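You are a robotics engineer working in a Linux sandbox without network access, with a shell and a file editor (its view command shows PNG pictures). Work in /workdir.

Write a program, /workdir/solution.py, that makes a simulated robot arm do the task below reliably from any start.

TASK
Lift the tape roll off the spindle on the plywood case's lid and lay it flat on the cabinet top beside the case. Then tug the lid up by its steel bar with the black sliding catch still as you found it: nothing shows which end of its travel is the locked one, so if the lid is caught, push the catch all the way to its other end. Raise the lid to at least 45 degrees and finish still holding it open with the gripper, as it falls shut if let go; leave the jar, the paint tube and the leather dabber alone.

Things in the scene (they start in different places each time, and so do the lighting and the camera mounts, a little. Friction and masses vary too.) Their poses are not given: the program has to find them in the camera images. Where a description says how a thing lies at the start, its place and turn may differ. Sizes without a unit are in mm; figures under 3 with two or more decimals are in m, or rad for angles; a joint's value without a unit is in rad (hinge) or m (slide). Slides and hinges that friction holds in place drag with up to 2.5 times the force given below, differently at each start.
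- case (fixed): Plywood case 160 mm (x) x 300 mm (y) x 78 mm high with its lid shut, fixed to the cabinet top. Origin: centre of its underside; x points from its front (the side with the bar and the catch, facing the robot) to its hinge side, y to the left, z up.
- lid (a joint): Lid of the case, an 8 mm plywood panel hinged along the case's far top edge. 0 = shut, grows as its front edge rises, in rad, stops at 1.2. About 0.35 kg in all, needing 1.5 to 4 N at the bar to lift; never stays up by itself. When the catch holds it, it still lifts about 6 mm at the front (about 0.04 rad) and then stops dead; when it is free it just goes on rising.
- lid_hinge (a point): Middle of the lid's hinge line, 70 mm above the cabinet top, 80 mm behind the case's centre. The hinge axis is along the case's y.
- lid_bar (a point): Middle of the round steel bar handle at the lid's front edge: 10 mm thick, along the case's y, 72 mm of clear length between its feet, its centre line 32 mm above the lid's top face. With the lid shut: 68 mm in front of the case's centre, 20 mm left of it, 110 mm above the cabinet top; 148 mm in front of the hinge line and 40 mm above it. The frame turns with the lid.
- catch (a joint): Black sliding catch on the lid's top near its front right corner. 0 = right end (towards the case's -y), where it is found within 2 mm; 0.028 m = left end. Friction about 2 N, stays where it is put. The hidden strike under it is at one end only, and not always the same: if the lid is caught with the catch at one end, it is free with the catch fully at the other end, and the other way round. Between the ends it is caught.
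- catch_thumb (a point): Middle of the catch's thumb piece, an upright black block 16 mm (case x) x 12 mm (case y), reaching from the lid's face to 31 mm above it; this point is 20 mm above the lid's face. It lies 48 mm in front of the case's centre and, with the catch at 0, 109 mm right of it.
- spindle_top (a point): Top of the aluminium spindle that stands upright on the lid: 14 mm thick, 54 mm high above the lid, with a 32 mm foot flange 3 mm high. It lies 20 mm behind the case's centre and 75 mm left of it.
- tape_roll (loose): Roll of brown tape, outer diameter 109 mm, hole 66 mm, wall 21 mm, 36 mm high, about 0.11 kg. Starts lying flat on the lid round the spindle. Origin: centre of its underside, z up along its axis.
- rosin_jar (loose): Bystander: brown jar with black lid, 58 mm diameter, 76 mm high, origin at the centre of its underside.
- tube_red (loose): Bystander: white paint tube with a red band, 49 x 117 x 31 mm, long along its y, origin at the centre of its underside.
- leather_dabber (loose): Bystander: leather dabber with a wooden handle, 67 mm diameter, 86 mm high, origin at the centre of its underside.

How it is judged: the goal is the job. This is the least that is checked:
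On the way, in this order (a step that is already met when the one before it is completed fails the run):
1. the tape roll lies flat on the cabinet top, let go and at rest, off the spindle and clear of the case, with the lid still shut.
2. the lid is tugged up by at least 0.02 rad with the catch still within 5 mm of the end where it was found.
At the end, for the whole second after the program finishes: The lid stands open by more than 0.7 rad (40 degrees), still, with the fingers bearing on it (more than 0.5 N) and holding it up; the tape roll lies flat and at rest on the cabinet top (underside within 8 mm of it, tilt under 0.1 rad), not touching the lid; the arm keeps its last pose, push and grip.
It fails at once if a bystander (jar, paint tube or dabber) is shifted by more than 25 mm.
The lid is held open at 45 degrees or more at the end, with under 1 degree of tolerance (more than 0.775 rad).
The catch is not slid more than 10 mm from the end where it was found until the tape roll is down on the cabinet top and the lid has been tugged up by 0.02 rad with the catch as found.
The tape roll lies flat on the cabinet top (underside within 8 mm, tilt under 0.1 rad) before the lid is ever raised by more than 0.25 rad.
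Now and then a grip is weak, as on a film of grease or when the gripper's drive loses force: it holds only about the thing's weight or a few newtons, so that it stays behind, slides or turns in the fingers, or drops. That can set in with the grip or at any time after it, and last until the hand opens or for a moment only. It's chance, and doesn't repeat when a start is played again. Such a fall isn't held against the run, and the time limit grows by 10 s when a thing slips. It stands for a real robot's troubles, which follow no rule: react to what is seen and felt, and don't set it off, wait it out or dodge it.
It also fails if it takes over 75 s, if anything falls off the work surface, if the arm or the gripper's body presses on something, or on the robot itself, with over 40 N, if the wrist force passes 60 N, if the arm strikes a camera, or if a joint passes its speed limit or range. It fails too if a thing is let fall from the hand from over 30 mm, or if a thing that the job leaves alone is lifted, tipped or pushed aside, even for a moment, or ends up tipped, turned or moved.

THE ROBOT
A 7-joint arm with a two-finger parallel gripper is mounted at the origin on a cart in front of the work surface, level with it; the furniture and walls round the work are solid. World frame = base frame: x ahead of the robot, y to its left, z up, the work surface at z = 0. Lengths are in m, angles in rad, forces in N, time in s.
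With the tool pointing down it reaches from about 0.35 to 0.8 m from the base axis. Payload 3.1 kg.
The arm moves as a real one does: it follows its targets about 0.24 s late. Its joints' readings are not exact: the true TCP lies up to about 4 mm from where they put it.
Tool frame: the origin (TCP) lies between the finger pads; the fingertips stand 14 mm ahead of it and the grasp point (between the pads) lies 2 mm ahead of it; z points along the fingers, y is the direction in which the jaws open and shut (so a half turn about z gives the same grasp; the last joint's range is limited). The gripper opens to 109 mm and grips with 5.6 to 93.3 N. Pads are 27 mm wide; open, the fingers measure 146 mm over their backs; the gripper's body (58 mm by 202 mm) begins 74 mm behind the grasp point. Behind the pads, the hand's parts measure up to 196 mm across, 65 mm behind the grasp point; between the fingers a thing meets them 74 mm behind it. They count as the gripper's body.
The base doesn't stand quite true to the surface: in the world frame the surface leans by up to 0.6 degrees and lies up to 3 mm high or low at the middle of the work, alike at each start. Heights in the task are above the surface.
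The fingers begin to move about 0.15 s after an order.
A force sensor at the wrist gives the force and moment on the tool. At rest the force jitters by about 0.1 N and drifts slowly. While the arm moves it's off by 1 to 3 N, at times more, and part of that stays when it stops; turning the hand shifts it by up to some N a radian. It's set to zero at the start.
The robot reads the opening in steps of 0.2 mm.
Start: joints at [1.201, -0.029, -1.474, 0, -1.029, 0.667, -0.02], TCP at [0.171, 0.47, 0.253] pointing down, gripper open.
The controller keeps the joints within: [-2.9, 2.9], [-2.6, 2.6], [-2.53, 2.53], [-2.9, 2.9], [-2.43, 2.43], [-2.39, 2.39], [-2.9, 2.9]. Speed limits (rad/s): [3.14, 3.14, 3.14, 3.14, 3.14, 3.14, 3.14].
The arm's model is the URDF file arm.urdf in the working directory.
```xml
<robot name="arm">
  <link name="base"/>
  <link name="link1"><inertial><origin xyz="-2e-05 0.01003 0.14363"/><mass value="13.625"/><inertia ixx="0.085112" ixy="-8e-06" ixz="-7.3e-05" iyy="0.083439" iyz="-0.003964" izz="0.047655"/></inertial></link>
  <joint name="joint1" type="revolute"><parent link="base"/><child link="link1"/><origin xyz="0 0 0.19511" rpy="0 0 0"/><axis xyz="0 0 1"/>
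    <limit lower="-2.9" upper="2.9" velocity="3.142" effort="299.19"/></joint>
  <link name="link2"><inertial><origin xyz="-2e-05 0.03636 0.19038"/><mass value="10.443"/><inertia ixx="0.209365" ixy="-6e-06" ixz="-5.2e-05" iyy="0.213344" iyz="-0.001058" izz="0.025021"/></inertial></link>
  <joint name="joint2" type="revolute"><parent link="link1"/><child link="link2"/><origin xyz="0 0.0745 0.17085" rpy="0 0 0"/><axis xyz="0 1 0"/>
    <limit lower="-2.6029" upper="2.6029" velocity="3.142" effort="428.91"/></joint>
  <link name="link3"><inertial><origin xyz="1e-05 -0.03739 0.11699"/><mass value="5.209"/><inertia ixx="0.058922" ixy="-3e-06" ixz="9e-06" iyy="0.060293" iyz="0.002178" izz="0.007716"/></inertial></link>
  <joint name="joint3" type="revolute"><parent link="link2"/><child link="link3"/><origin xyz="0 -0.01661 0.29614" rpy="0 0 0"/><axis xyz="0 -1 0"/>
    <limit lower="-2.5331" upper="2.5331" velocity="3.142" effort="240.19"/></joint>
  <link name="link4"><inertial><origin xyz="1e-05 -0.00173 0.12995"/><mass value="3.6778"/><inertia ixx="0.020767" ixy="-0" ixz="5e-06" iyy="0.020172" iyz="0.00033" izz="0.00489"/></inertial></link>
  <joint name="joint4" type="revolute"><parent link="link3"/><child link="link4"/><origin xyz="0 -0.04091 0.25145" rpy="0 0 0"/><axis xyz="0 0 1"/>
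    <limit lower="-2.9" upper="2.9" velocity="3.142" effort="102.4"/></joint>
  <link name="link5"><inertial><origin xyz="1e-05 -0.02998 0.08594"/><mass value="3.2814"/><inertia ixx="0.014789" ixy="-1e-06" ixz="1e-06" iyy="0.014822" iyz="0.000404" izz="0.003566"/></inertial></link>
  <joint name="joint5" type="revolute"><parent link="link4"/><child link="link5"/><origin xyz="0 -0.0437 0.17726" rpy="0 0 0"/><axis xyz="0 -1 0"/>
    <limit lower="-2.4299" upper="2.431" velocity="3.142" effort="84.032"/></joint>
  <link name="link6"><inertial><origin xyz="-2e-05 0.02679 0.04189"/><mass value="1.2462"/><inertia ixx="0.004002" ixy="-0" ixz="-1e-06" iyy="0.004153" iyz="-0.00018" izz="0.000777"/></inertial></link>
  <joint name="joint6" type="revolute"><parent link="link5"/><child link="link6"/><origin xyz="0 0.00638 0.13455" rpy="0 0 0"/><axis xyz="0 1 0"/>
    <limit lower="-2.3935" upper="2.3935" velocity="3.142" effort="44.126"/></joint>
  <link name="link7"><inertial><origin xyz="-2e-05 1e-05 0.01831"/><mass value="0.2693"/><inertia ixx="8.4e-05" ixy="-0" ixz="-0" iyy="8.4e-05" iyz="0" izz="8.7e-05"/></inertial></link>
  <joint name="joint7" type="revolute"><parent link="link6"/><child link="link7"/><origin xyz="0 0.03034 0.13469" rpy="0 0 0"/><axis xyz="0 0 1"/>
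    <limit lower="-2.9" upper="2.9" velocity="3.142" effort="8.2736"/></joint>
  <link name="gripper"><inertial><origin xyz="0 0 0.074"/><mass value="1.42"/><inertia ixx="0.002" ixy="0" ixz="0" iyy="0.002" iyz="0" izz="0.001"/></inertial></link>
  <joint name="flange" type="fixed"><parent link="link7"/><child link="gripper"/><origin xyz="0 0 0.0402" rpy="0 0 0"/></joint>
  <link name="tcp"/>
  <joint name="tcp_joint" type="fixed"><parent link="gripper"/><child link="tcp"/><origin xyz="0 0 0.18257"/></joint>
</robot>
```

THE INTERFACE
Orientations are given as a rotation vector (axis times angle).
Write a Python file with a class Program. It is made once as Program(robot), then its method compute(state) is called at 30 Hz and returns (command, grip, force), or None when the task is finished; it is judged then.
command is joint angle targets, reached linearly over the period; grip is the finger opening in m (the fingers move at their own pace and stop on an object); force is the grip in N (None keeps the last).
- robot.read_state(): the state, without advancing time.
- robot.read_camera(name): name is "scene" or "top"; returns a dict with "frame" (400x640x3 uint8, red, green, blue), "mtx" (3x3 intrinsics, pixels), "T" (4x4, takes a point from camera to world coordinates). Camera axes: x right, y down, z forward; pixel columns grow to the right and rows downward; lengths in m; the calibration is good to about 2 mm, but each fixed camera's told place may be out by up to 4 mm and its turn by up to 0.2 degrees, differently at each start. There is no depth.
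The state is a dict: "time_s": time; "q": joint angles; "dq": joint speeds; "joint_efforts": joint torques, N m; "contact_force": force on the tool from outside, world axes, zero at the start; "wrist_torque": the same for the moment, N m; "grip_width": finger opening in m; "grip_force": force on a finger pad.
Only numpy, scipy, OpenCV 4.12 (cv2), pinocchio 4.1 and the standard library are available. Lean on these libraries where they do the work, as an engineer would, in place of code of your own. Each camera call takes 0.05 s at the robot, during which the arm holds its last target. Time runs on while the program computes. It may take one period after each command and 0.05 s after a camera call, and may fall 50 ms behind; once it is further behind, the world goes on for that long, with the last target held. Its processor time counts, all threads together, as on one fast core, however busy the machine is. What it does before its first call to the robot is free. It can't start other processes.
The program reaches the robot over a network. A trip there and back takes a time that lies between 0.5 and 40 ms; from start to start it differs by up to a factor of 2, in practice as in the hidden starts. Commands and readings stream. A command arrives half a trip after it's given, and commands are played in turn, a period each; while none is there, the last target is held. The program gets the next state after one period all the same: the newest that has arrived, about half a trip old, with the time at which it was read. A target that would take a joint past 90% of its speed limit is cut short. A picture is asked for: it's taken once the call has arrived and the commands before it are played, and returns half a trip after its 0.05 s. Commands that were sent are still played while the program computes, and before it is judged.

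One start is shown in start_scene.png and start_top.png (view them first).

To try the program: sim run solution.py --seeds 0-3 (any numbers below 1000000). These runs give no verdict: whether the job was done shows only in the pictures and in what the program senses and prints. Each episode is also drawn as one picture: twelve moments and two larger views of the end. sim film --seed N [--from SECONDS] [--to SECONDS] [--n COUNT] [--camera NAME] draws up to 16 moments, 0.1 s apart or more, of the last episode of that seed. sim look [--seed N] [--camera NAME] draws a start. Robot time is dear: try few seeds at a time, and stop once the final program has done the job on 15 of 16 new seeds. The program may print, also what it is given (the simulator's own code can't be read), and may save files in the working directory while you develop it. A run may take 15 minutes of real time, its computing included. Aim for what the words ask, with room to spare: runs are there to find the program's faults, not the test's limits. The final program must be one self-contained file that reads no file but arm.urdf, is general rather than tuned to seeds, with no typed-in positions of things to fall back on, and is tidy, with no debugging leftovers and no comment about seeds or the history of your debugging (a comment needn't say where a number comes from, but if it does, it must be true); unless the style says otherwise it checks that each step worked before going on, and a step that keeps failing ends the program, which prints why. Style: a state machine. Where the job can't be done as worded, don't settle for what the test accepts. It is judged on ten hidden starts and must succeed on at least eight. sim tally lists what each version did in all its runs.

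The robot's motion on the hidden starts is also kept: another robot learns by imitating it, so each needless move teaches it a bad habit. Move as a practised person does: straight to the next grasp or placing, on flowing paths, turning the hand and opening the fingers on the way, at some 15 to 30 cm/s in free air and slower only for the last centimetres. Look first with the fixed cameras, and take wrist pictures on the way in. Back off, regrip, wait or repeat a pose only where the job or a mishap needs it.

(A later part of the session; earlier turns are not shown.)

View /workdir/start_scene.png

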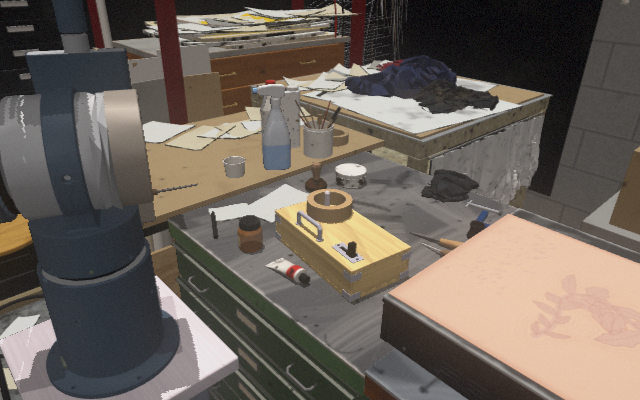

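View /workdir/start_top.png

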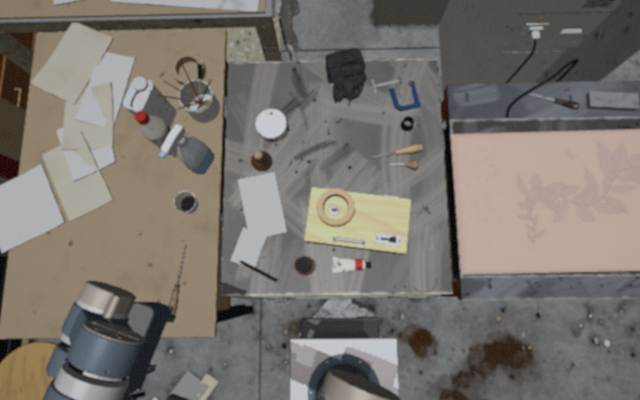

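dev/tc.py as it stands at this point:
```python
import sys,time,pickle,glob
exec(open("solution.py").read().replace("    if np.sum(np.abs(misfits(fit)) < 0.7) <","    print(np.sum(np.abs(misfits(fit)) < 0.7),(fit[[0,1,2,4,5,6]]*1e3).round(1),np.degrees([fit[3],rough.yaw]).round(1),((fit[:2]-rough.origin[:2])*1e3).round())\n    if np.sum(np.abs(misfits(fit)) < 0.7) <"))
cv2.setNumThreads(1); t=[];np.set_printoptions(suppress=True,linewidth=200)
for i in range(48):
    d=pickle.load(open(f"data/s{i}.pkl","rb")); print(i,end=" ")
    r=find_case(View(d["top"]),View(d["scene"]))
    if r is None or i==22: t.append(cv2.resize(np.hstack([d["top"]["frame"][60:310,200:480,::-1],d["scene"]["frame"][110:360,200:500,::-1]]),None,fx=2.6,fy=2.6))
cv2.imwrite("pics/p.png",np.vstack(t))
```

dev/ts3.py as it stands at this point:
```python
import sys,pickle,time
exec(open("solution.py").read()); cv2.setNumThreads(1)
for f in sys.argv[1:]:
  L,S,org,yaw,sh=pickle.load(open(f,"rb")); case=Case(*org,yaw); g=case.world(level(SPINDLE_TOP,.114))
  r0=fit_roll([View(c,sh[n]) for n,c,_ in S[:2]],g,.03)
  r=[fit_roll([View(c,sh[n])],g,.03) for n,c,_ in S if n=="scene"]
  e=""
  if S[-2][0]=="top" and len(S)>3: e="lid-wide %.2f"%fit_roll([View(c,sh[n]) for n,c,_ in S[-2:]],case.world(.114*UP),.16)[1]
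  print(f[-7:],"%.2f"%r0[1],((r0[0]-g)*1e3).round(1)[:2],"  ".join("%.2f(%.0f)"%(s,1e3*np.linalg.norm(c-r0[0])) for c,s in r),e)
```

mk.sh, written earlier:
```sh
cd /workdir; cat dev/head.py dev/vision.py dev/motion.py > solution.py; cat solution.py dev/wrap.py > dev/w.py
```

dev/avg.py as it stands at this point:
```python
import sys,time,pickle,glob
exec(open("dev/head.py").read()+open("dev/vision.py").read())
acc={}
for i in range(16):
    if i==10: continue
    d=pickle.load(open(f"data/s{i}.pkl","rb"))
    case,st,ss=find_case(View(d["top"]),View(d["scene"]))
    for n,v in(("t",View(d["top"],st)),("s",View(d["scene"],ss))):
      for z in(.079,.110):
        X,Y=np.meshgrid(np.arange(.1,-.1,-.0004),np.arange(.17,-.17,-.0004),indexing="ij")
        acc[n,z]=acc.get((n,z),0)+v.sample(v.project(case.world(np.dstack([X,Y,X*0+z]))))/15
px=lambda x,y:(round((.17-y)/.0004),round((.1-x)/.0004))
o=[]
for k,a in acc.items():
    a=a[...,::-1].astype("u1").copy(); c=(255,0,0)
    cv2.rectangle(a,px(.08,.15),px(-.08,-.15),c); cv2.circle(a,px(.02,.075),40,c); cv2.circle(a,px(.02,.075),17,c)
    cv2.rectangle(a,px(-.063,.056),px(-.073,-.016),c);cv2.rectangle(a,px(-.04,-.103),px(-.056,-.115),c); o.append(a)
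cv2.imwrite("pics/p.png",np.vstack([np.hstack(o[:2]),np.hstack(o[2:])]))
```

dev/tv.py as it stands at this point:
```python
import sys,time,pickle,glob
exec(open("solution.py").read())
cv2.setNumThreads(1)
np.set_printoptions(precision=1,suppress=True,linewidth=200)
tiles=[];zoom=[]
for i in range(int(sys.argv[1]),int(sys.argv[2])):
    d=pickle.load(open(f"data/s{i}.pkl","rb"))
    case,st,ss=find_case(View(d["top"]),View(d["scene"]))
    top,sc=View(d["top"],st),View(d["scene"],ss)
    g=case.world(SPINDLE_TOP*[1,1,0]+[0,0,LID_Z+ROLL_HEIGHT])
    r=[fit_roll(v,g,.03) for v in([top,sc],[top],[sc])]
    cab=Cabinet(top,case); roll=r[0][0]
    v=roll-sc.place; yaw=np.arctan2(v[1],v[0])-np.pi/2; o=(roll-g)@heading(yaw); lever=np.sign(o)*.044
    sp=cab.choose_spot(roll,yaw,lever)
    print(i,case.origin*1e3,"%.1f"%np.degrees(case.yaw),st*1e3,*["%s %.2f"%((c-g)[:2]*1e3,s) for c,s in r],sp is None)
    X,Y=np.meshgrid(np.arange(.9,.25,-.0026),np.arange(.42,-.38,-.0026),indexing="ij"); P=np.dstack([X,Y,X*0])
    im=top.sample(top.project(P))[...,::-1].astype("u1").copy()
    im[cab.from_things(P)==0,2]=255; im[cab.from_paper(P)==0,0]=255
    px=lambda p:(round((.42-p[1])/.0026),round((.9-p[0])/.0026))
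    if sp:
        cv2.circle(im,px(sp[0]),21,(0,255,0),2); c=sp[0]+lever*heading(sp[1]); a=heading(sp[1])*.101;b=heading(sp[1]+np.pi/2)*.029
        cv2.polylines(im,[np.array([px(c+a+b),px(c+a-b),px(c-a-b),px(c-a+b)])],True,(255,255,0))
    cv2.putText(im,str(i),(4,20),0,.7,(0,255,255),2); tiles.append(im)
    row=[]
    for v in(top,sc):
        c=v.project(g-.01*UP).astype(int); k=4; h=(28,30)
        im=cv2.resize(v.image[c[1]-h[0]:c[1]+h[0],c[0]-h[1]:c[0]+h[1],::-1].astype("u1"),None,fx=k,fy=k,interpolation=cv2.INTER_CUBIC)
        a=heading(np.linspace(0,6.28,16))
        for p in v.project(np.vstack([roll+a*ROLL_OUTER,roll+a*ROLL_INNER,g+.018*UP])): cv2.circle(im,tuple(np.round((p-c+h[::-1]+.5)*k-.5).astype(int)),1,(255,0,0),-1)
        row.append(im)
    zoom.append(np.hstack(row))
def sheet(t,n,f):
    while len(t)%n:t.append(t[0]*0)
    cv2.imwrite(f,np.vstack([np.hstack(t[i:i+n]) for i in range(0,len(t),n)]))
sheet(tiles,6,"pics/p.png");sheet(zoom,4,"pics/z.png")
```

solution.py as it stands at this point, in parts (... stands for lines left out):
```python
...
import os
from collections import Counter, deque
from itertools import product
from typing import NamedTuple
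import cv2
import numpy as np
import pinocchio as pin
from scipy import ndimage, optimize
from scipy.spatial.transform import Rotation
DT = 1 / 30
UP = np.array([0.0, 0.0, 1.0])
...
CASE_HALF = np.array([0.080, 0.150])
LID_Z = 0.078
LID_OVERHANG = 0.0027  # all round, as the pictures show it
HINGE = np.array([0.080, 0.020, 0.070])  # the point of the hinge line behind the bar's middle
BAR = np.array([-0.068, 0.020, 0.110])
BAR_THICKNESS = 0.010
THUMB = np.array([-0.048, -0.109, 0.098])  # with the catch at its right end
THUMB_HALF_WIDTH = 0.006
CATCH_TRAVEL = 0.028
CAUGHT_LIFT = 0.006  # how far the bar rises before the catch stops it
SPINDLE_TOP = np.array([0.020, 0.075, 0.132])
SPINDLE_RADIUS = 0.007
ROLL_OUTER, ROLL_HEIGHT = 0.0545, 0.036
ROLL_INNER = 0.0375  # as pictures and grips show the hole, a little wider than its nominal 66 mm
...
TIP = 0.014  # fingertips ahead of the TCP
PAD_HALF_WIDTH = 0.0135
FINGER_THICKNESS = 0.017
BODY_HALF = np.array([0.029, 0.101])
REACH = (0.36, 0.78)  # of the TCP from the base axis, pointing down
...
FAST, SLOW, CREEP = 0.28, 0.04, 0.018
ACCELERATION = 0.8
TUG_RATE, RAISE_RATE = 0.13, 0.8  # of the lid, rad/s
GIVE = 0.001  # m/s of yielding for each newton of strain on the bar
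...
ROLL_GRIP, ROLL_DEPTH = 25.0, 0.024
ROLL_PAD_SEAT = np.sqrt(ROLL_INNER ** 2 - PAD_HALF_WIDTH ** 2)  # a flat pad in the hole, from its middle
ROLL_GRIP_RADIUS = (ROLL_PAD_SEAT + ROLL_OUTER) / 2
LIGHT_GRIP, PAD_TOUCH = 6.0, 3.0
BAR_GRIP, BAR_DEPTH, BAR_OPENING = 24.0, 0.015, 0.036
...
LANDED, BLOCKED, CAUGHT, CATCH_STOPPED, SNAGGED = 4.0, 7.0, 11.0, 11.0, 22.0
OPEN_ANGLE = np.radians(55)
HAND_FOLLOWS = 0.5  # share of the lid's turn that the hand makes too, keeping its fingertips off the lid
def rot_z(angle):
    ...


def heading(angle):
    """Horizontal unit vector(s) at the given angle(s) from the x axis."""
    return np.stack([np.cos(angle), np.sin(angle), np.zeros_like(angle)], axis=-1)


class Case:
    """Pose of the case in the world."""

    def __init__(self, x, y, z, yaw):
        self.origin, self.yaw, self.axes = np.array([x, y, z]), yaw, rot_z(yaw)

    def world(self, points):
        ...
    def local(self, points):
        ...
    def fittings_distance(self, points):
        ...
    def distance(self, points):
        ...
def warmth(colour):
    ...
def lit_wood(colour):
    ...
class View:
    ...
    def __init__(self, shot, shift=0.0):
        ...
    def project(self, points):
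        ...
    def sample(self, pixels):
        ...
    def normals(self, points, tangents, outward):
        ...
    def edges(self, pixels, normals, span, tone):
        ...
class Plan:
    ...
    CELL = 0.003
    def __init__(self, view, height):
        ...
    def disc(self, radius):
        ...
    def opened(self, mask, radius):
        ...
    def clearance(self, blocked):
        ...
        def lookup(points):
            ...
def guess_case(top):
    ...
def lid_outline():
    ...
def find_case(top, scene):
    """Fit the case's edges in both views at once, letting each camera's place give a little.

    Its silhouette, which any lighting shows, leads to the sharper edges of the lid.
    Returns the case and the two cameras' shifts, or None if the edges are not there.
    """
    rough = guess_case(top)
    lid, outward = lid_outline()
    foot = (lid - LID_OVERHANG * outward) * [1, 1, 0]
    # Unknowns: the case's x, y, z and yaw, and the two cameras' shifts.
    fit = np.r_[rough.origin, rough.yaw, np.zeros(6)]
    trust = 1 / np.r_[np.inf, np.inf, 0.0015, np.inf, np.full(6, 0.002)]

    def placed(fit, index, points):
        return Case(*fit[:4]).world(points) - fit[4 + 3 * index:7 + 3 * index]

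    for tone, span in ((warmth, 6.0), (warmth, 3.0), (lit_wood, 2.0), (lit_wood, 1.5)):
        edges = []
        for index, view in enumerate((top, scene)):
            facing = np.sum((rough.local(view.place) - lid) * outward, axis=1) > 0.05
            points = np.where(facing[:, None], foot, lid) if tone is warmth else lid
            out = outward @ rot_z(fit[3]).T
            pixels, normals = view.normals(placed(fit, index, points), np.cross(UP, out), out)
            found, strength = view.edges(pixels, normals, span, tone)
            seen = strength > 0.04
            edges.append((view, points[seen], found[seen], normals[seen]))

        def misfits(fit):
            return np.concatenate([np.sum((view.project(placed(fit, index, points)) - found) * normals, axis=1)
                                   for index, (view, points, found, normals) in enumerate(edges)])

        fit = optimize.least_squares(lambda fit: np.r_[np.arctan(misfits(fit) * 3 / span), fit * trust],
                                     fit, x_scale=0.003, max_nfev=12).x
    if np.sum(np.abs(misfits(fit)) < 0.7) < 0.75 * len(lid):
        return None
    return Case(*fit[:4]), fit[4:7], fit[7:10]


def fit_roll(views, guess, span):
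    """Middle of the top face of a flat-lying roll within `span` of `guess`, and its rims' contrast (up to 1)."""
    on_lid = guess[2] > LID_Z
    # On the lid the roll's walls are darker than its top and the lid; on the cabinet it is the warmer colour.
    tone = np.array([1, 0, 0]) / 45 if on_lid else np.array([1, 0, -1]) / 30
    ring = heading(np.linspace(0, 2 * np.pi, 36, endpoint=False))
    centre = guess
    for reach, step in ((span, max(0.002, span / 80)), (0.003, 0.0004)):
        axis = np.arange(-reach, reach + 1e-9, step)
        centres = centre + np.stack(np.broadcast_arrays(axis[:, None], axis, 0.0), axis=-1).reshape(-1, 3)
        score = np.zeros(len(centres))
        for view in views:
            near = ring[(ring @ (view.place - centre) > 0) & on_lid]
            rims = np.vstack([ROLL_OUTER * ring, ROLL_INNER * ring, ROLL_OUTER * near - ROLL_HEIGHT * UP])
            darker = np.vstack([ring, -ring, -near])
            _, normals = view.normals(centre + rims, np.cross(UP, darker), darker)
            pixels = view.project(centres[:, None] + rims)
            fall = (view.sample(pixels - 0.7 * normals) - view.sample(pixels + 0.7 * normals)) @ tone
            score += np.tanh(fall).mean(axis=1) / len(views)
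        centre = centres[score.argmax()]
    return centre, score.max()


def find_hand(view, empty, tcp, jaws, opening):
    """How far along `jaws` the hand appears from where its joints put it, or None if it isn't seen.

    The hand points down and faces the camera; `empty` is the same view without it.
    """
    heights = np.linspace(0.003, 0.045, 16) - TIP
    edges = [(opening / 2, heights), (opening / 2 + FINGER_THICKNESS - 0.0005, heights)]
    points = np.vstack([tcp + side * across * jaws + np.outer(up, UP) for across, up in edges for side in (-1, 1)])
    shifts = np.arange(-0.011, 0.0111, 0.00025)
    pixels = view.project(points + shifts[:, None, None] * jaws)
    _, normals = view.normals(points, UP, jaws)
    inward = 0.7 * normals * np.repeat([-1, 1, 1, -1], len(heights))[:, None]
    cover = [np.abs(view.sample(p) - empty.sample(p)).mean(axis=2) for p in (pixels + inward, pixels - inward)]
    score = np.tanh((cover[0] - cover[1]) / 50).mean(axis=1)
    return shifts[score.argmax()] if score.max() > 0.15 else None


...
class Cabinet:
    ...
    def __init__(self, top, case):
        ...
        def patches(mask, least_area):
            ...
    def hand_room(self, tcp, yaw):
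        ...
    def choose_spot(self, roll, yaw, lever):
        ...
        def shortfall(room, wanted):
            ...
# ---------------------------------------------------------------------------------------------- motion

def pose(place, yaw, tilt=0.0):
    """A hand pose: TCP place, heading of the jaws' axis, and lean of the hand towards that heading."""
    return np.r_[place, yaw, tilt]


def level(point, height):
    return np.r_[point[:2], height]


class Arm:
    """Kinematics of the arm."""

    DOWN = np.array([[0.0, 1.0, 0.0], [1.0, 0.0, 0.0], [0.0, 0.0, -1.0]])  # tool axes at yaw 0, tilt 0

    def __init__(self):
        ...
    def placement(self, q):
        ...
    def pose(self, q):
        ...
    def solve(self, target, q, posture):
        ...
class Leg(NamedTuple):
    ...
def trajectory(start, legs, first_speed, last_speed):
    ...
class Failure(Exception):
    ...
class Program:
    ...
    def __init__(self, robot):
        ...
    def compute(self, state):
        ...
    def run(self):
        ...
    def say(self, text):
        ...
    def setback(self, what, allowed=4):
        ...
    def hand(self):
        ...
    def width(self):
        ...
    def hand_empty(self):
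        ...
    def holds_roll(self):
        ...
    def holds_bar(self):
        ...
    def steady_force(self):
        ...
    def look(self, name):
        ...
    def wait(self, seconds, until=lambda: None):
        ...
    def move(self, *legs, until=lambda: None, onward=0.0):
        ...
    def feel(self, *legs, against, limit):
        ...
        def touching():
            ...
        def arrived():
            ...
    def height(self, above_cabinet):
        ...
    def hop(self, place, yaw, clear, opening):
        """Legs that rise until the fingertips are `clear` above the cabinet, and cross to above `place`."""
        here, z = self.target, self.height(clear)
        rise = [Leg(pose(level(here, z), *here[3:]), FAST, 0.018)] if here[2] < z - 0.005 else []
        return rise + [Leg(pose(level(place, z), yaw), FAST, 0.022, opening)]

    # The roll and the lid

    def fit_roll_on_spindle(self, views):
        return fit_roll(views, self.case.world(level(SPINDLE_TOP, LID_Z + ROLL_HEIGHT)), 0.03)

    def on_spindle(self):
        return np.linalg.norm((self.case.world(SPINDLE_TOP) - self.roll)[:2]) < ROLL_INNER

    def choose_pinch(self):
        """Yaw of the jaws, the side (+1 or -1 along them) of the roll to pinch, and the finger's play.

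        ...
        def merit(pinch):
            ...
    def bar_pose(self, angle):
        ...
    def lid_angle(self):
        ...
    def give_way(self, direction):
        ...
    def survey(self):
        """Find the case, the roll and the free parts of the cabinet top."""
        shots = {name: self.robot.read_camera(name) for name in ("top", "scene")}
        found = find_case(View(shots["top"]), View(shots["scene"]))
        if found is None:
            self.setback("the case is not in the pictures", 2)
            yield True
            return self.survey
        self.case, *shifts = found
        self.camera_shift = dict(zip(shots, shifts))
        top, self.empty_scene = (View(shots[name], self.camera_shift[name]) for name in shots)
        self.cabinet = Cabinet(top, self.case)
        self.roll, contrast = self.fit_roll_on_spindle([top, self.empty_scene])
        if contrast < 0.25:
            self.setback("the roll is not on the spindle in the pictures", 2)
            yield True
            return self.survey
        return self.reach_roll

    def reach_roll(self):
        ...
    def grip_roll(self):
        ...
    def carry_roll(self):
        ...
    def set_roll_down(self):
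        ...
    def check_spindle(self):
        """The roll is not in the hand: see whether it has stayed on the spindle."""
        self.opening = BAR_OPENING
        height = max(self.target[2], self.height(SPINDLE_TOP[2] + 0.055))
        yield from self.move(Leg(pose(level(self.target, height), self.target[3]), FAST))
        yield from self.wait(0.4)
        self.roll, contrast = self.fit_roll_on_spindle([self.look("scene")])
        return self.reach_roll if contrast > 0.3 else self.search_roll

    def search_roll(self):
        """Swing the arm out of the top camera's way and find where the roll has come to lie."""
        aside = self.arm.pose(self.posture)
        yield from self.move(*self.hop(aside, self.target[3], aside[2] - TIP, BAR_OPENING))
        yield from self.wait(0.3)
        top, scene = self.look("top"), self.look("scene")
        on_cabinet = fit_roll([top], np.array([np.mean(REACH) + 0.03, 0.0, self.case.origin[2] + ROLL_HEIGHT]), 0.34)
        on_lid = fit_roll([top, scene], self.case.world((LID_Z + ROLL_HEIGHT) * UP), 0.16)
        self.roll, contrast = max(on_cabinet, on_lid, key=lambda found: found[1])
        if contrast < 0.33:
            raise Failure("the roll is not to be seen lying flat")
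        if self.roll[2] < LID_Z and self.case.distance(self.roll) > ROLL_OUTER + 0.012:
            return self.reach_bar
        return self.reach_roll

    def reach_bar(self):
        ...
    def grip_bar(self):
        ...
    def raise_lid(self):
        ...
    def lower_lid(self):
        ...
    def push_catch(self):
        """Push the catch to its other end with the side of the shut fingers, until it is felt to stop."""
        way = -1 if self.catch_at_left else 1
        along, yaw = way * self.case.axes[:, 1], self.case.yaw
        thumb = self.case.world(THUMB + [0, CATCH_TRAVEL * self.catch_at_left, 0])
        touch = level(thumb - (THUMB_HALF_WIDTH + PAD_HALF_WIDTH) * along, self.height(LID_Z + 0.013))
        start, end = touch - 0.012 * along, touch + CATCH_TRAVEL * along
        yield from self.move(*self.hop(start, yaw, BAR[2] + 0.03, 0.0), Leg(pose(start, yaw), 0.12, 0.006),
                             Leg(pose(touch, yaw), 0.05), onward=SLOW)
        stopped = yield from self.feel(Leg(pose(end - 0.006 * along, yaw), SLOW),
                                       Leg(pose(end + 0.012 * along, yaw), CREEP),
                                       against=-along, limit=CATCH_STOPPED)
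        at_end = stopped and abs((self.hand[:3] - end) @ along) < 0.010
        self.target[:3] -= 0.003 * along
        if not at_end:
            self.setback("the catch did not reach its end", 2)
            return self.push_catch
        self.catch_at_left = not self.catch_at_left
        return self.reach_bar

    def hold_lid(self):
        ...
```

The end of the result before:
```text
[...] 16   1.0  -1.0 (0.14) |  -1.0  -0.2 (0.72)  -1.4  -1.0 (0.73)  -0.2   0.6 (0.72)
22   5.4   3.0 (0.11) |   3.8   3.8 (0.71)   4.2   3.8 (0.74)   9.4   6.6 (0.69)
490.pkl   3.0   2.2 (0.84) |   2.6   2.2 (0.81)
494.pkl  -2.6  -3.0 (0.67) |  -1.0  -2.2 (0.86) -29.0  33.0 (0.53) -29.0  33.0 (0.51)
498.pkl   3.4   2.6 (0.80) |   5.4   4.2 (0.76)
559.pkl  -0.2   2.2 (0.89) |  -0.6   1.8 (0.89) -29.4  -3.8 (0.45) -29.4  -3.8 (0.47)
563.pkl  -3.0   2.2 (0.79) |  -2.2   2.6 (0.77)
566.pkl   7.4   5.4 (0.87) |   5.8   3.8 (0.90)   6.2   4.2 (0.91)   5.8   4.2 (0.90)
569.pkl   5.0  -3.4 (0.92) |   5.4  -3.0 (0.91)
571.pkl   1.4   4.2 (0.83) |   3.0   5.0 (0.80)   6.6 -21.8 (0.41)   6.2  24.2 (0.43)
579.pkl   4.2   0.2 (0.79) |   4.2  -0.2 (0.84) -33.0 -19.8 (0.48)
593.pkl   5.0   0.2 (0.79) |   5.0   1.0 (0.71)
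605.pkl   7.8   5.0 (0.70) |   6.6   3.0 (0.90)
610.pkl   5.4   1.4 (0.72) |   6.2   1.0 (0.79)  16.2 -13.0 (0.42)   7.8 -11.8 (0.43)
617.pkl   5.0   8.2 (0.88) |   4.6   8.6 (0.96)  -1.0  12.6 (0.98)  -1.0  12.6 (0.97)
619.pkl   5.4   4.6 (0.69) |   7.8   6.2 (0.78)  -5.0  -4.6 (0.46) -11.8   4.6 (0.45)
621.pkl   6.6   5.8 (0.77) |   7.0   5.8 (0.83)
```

```bash
cd /workdir; python - <<'E'
s=open("dev/vision.py").read()
def rep(a,b):
    global s
    assert a in s,a
    s=s.replace(a,b)
rep("(lit_wood, 2.0), (lit_wood, 1.5)","(lit_wood, 3.0), (lit_wood, 1.5)")
a=s.index("def fit_roll"); b=s.index("def find_hand")
s=s[:a]+'''def rim_steps(view, centres, points, tangents, outward):
    """Fall in colour outwards across edges of the roll, for each trial place of its top face's middle."""
    _, normals = view.normals(centres.mean(axis=0) + points, tangents, outward)
    pixels = view.project(centres[:, None] + points)
    return view.sample(pixels - 0.7 * normals) - view.sample(pixels + 0.7 * normals)


def face_steps(view, centres):
    """Steps across the two rims of the roll's top face."""
    outward = np.vstack([RING, -RING])
    return rim_steps(view, centres, np.vstack([ROLL_OUTER * RING, ROLL_INNER * RING]), np.cross(UP, outward), outward)


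def outline_contrast(view, centres):
    """How clearly the roll's silhouette shows, from 0 to 1; unlike its top face, it shows in shade too."""
    towards = (view.place - centres.mean(axis=0)) * [1, 1, 0]
    near, far, foot = RING[RING @ towards > 0], RING[RING @ towards <= 0], -ROLL_HEIGHT * UP
    arcs = [(ROLL_OUTER * far, far), (ROLL_OUTER * near + foot, near)]
    from_above = view.axes[2, 2] < -0.8
    if from_above:
        arcs += [(ROLL_INNER * near, -near), (ROLL_INNER * far + foot, -far)]
    edges = [(points, np.cross(UP, outward), outward) for points, outward in arcs]
    if not from_above:
        across = np.cross(UP, towards) / np.linalg.norm(towards)
        for flank in (np.tile(across, (9, 1)), np.tile(-across, (9, 1))):
            edges.append((ROLL_OUTER * flank + np.outer(np.linspace(0.1, 0.9, 9), foot), np.tile(UP, (9, 1)), flank))
    steps = rim_steps(view, centres, *map(np.vstack, zip(*edges)))
    return np.tanh(np.linalg.norm(steps, axis=2) / 30).mean(axis=1)


def best_place(score, guess, span):
    """The place within `span` of `guess`, and level with it, that scores highest."""
    for reach, step in ((span, max(0.002, span / 80)), (0.003, 0.0004)):
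        axis = np.arange(-reach, reach + 1e-9, step)
        places = guess + np.stack(np.broadcast_arrays(axis[:, None], axis, 0.0), axis=-1).reshape(-1, 3)
        guess = places[score(places).argmax()]
    return guess


def find_roll_on_lid(views, case, around, span):
    """Middle of the top face of the roll lying flat on the lid near a point of the case, or None."""
    def score(centres):
        return sum(outline_contrast(view, centres) + np.tanh(face_steps(view, centres)[..., 0] / 45).mean(axis=1)
                   for view in views)

    centre = best_place(score, case.world(level(around, LID_Z + ROLL_HEIGHT)), span)
    return centre if np.mean([outline_contrast(view, centre[None]) for view in views]) > 0.6 else None


def find_roll_on_cabinet(top, case):
    """Middle of the top face of the roll lying flat on the cabinet, a brown ring on grey or white, or None."""
    def score(centres):
        return np.tanh(face_steps(top, centres) @ np.array([1, 0, -1]) / 30).mean(axis=1)

    centre = best_place(score, np.array([np.mean(REACH), 0.0, case.origin[2] + ROLL_HEIGHT]), 0.34)
    return centre if score(centre[None])[0] > 0.3 else None


'''+s[b:]
rep('''class Case:''','''def level(point, height):
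    return np.r_[point[:2], height]


RING = heading(np.linspace(0, 2 * np.pi, 36, endpoint=False))


class Case:''')
open("dev/vision.py","w").write(s)
s=open("dev/motion.py").read()
rep('''def level(point, height):
    return np.r_[point[:2], height]


''','')
a=s.index("    def fit_roll_on_spindle"); b=s.index("    def on_spindle"); s=s[:a]+s[b:]
rep('''        self.roll, contrast = self.fit_roll_on_spindle([top, self.empty_scene])
        if contrast < 0.25:''','''        self.roll = find_roll_on_lid([top, self.empty_scene], self.case, SPINDLE_TOP, ROLL_INNER - SPINDLE_RADIUS)
        if self.roll is None:''')
rep('''        self.roll, contrast = self.fit_roll_on_spindle([self.look("scene")])
        return self.reach_roll if contrast > 0.3 else self.search_roll''','''        self.roll = find_roll_on_lid([self.look("scene")], self.case, SPINDLE_TOP, ROLL_INNER - SPINDLE_RADIUS)
        return self.search_roll if self.roll is None else self.reach_roll''')
a=s.index("        on_cabinet = fit_roll"); b=s.index('            raise Failure("the roll is not to be')
s=s[:a]+'''        self.roll = find_roll_on_cabinet(top, self.case)
        if self.roll is None:
            self.roll = find_roll_on_lid([top, scene], self.case, np.zeros(3), CASE_HALF[1])
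        if self.roll is None:
'''+s[b:]
rep('''        self.target[:3] -= 0.003 * along
''','''        # Rising while still pressed against the catch would drag the freed lid up with it.
        pressed_at = self.hand[:3]
        self.target[:3] = pressed_at
        yield from self.move(Leg(pose(pressed_at - 0.010 * along, yaw), 0.1))
        yield from self.wait(0.6, lambda: (pressed_at - self.hand[:3]) @ along > 0.0005)
''')
open("dev/motion.py","w").write(s)
E
sh dev/mk.sh; awk 'length>120' solution.py
sed -i 's/r=\[fit_roll(v,g,.03) for v in(\[top,sc\],\[top\],\[sc\])\]/c=find_roll_on_lid([top,sc],case,SPINDLE_TOP,.0305); r=[(c,np.mean([outline_contrast(v,c[None]) for v in(top,sc)]))]/' dev/tv.py
export OPENBLAS_NUM_THREADS=1; python dev/tc.py | cut -c1-6 | paste -s;  python dev/tv.py 0 16 | awk '{print $(NF-1),$NF}' | paste -s; python dev/tv.py 16 48
cat > dev/ts3.py <<'E'
import sys,pickle,glob
exec(open("solution.py").read()); cv2.setNumThreads(1)
for f in sorted(glob.glob("data/log*")):
  L,S,org,yaw,sh=pickle.load(open(f,"rb")); case=Case(*org,yaw); g=case.world(level(SPINDLE_TOP,.114)); V=[View(c,sh[n]) for n,c,_ in S]
  p=lambda c:None if c is None else ((c-g)[:2]*1e3).round(1)
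  e=[p(find_roll_on_cabinet(V[-2],case)),p(find_roll_on_lid(V[-2:],case,np.zeros(3),.15))] if S[-2][0]=="top" else ""
  print(f[-7:],p(find_roll_on_lid(V[:2],case,np.zeros(3),.15)),*[p(find_roll_on_lid([v],case,SPINDLE_TOP,.0305)) for v,s in zip(V,S) if s[0]=="scene"],e)
E
python dev/ts3.py
```

View /workdir/pics/p.png

View /workdir/pics/z.png

```text
        dark = (cv2.morphologyEx(plan.brightness, cv2.MORPH_BLACKHAT, plan.disc(0.033)) > 0.4) & (plan.brightness < -0.5)
0 292 	1 283 	2 287 	3 277 	4 287 	5 266 	6 281 	7 293 	8 276 	9 283 	10 286	11 250	12 286	13 285	14 281	15 273	16 264	17 274	18 290	19 289	20 277	21 274	22 208	23 292	24 281	25 293	26 285	27 286	28 248	29 288	30 273	31 267	32 245	33 289	34 283	35 267	36 255	37 270	38 279	39 287	40 260	41 291	42 288	43 269	44 271	45 247	46 259	47 270
0.80 False	0.79 False	0.79 False	0.78 False	0.85 False	0.81 False	0.77 False	0.82 False	0.76 False	0.85 False	0.81 False	0.71 False	0.84 False	0.79 False	0.81 False	0.78 False
16 [569.7 -39.9  -0.3] -3.6 [1.7 2.6 1.6] [ 0.5 -0.7] 0.70 False
17 [545.2  39.1   0.2] 5.1 [-0.1  3.2  3.3] [5.7 1.3] 0.87 False
18 [621.4 -58.2  -0.7] 2.3 [1.8 0.7 1.4] [-3.5  2.9] 0.84 False
19 [585.2 -70.6  -0.7] 4.8 [-0.5  2.7 -2.8] [-0.3  0.9] 0.76 False
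20 [611.2 -81.8  -0.5] -6.7 [ 3.8 -1.3  2. ] [ 4.5 -3.1] 0.82 False
21 [614.7  74.3   0.2] -14.9 [-0.8  0.8 -0.6] [-2.7 -1.5] 0.88 False
22 [615.7 -98.8   0.2] -7.8 [1.2 2.1 1.6] [5.7 3.7] 0.71 False
23 [611.9 -79.5  -1.1] -4.5 [1.4 1.7 0.8] [-2.3  4.1] 0.79 False
24 [568.  -26.7   0.3] -13.1 [ 4.4 -0.1 -0.1] [ 0.9 -3.9] 0.80 False
25 [620.  -40.2  -0. ] 1.0 [3.4 1.3 2.1] [-1.1  4.9] 0.75 False
26 [530.9  -4.3  -1.1] 0.2 [1.8 4.  1.9] [-0.3  5.7] 0.81 False
27 [603.3 -42.5   0.4] 3.0 [0.4 5.8 1.7] [5.3 3.3] 0.83 False
28 [588.6 -82.3  -1.6] 3.5 [0.5 0.6 1. ] [1.7 1.3] 0.71 False
29 [597.8 -91.3  -1. ] 7.1 [ 0.7  0.8 -0.8] [ 2.1 -2.3] 0.85 False
30 [500.  -62.8  -2.2] 7.5 [1.8 0.  1.8] [ 0.5 -3.1] 0.72 False
31 [569.  -77.3  -0.9] 10.2 [ 0.9  1.2 -0.7] [3.7 0.9] 0.85 False
32 [ 618.  -122.2    0.1] 8.6 [ 5.1 -0.2  0.8] [0.9 4.5] 0.74 False
33 [616.7 -32.1   1.2] 2.4 [ 1.7 -1.5 -0.6] [1.7 4.9] 0.81 False
34 [614.1 -28.1  -0.7] 4.0 [0.4 1.5 1.3] [ 4.9 -4.3] 0.89 False
35 [618.7 -49.    1.6] 3.4 [ 2.4  3.7 -2.4] [4.9 2.5] 0.76 False
36 [ 551.6 -130.8   -3.2] 7.4 [0.4 0.4 3.7] [ 5.7 -1.9] 0.75 False
37 [ 618.5 -104.9   -0.6] 10.5 [3.7 1.7 2.4] [-0.3  4.1] 0.72 False
38 [590.9 -95.    0.9] 4.2 [ 4.  -0.8  2.6] [-0.7 -0.3] 0.77 False
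39 [588.6 -37.3  -1. ] 9.4 [2.8 2.2 2.8] [-2.3 -1.1] 0.85 False
40 [618.3 -74.4  -1.1] -4.9 [ 3.5 -2.4 -0.3] [0.9 0.9] 0.74 False
41 [520.5   5.9  -2.5] -9.4 [1.9 2.6 3.7] [ 0.5 -3.5] 0.78 False
42 [575.3   5.6  -1.8] -15.8 [ 2.1 -0.5  2.8] [2.1 1.3] 0.79 False
43 [494.9  77.6   0.8] 2.2 [-0.4  1.4  3.3] [-0.7  1.7] 0.84 False
44 [490.8 -38.9  -1.6] 10.4 [ 3.1  1.3 -0.1] [-1.1 -2.3] 0.81 False
45 [ 499.3 -123.6   -2.8] -15.4 [2.5 3.3 1.7] [-5.1 -1.1] 0.67 False
46 [507.8  88.3   0.6] 14.5 [ 4.6 -0.3  0.4] [5.3 6.1] 0.74 False
47 [ 537.9 -129.4   -0.3] -10.0 [1.4 1.4 2.2] [0.1 2.5] 0.82 False
490.pkl [0.9 0.6] [2.5 2.1] [2.5 2.9] 
494.pkl [-2.3 -2.4] [-2.3 -2.7] [-1.9 -2.7] None None [array([122.5, -86.9]), None]
498.pkl [3.3 2.4] [3.7 2.9] [6.1 4.9] 
559.pkl [-1.2  1.2] [-0.7  1.7] [-0.3  2.1] None None [array([ 50.3, 160.3]), None]
563.pkl [-2.8  2.5] [-2.7  2.5] [0.1 5.3] 
566.pkl [6.6 3.6] [6.1 4.9] [5.7 3.7] [6.1 4.1] [6.1 4.5] 
569.pkl [ 2.8 -5.7] [ 4.9 -3.5] [ 3.7 -4.3] 
571.pkl [0.8 3.8] [1.3 4.1] [2.9 4.9] None None [array([ 22.5, 187.1]), None]
579.pkl [ 3.9 -0.2] [4.1 0.1] [4.1 0.5] None [array([-76.7, 193.4]), None]
593.pkl [ 4.5 -0.5] [5.3 0.9] [10.9  6.9] 
605.pkl [6.2 3.7] [6.9 4.1] [6.9 4.1] 
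610.pkl [ 4.2 -0.2] [6.1 1.3] [4.9 0.1] None None [array([ -1.2, 132.9]), None]
617.pkl [4. 7.] [4.9 7.7] [5.3 8.1] [-0.3 13.3] [ 0.1 13.7] 
619.pkl [4.3 3.3] [5.3 4.5] [5.3 3.7] None None [array([ 54.8, 206.5]), None]
621.pkl [5.3 4.1] [6.1 5.3] [5.3 5.7]
```

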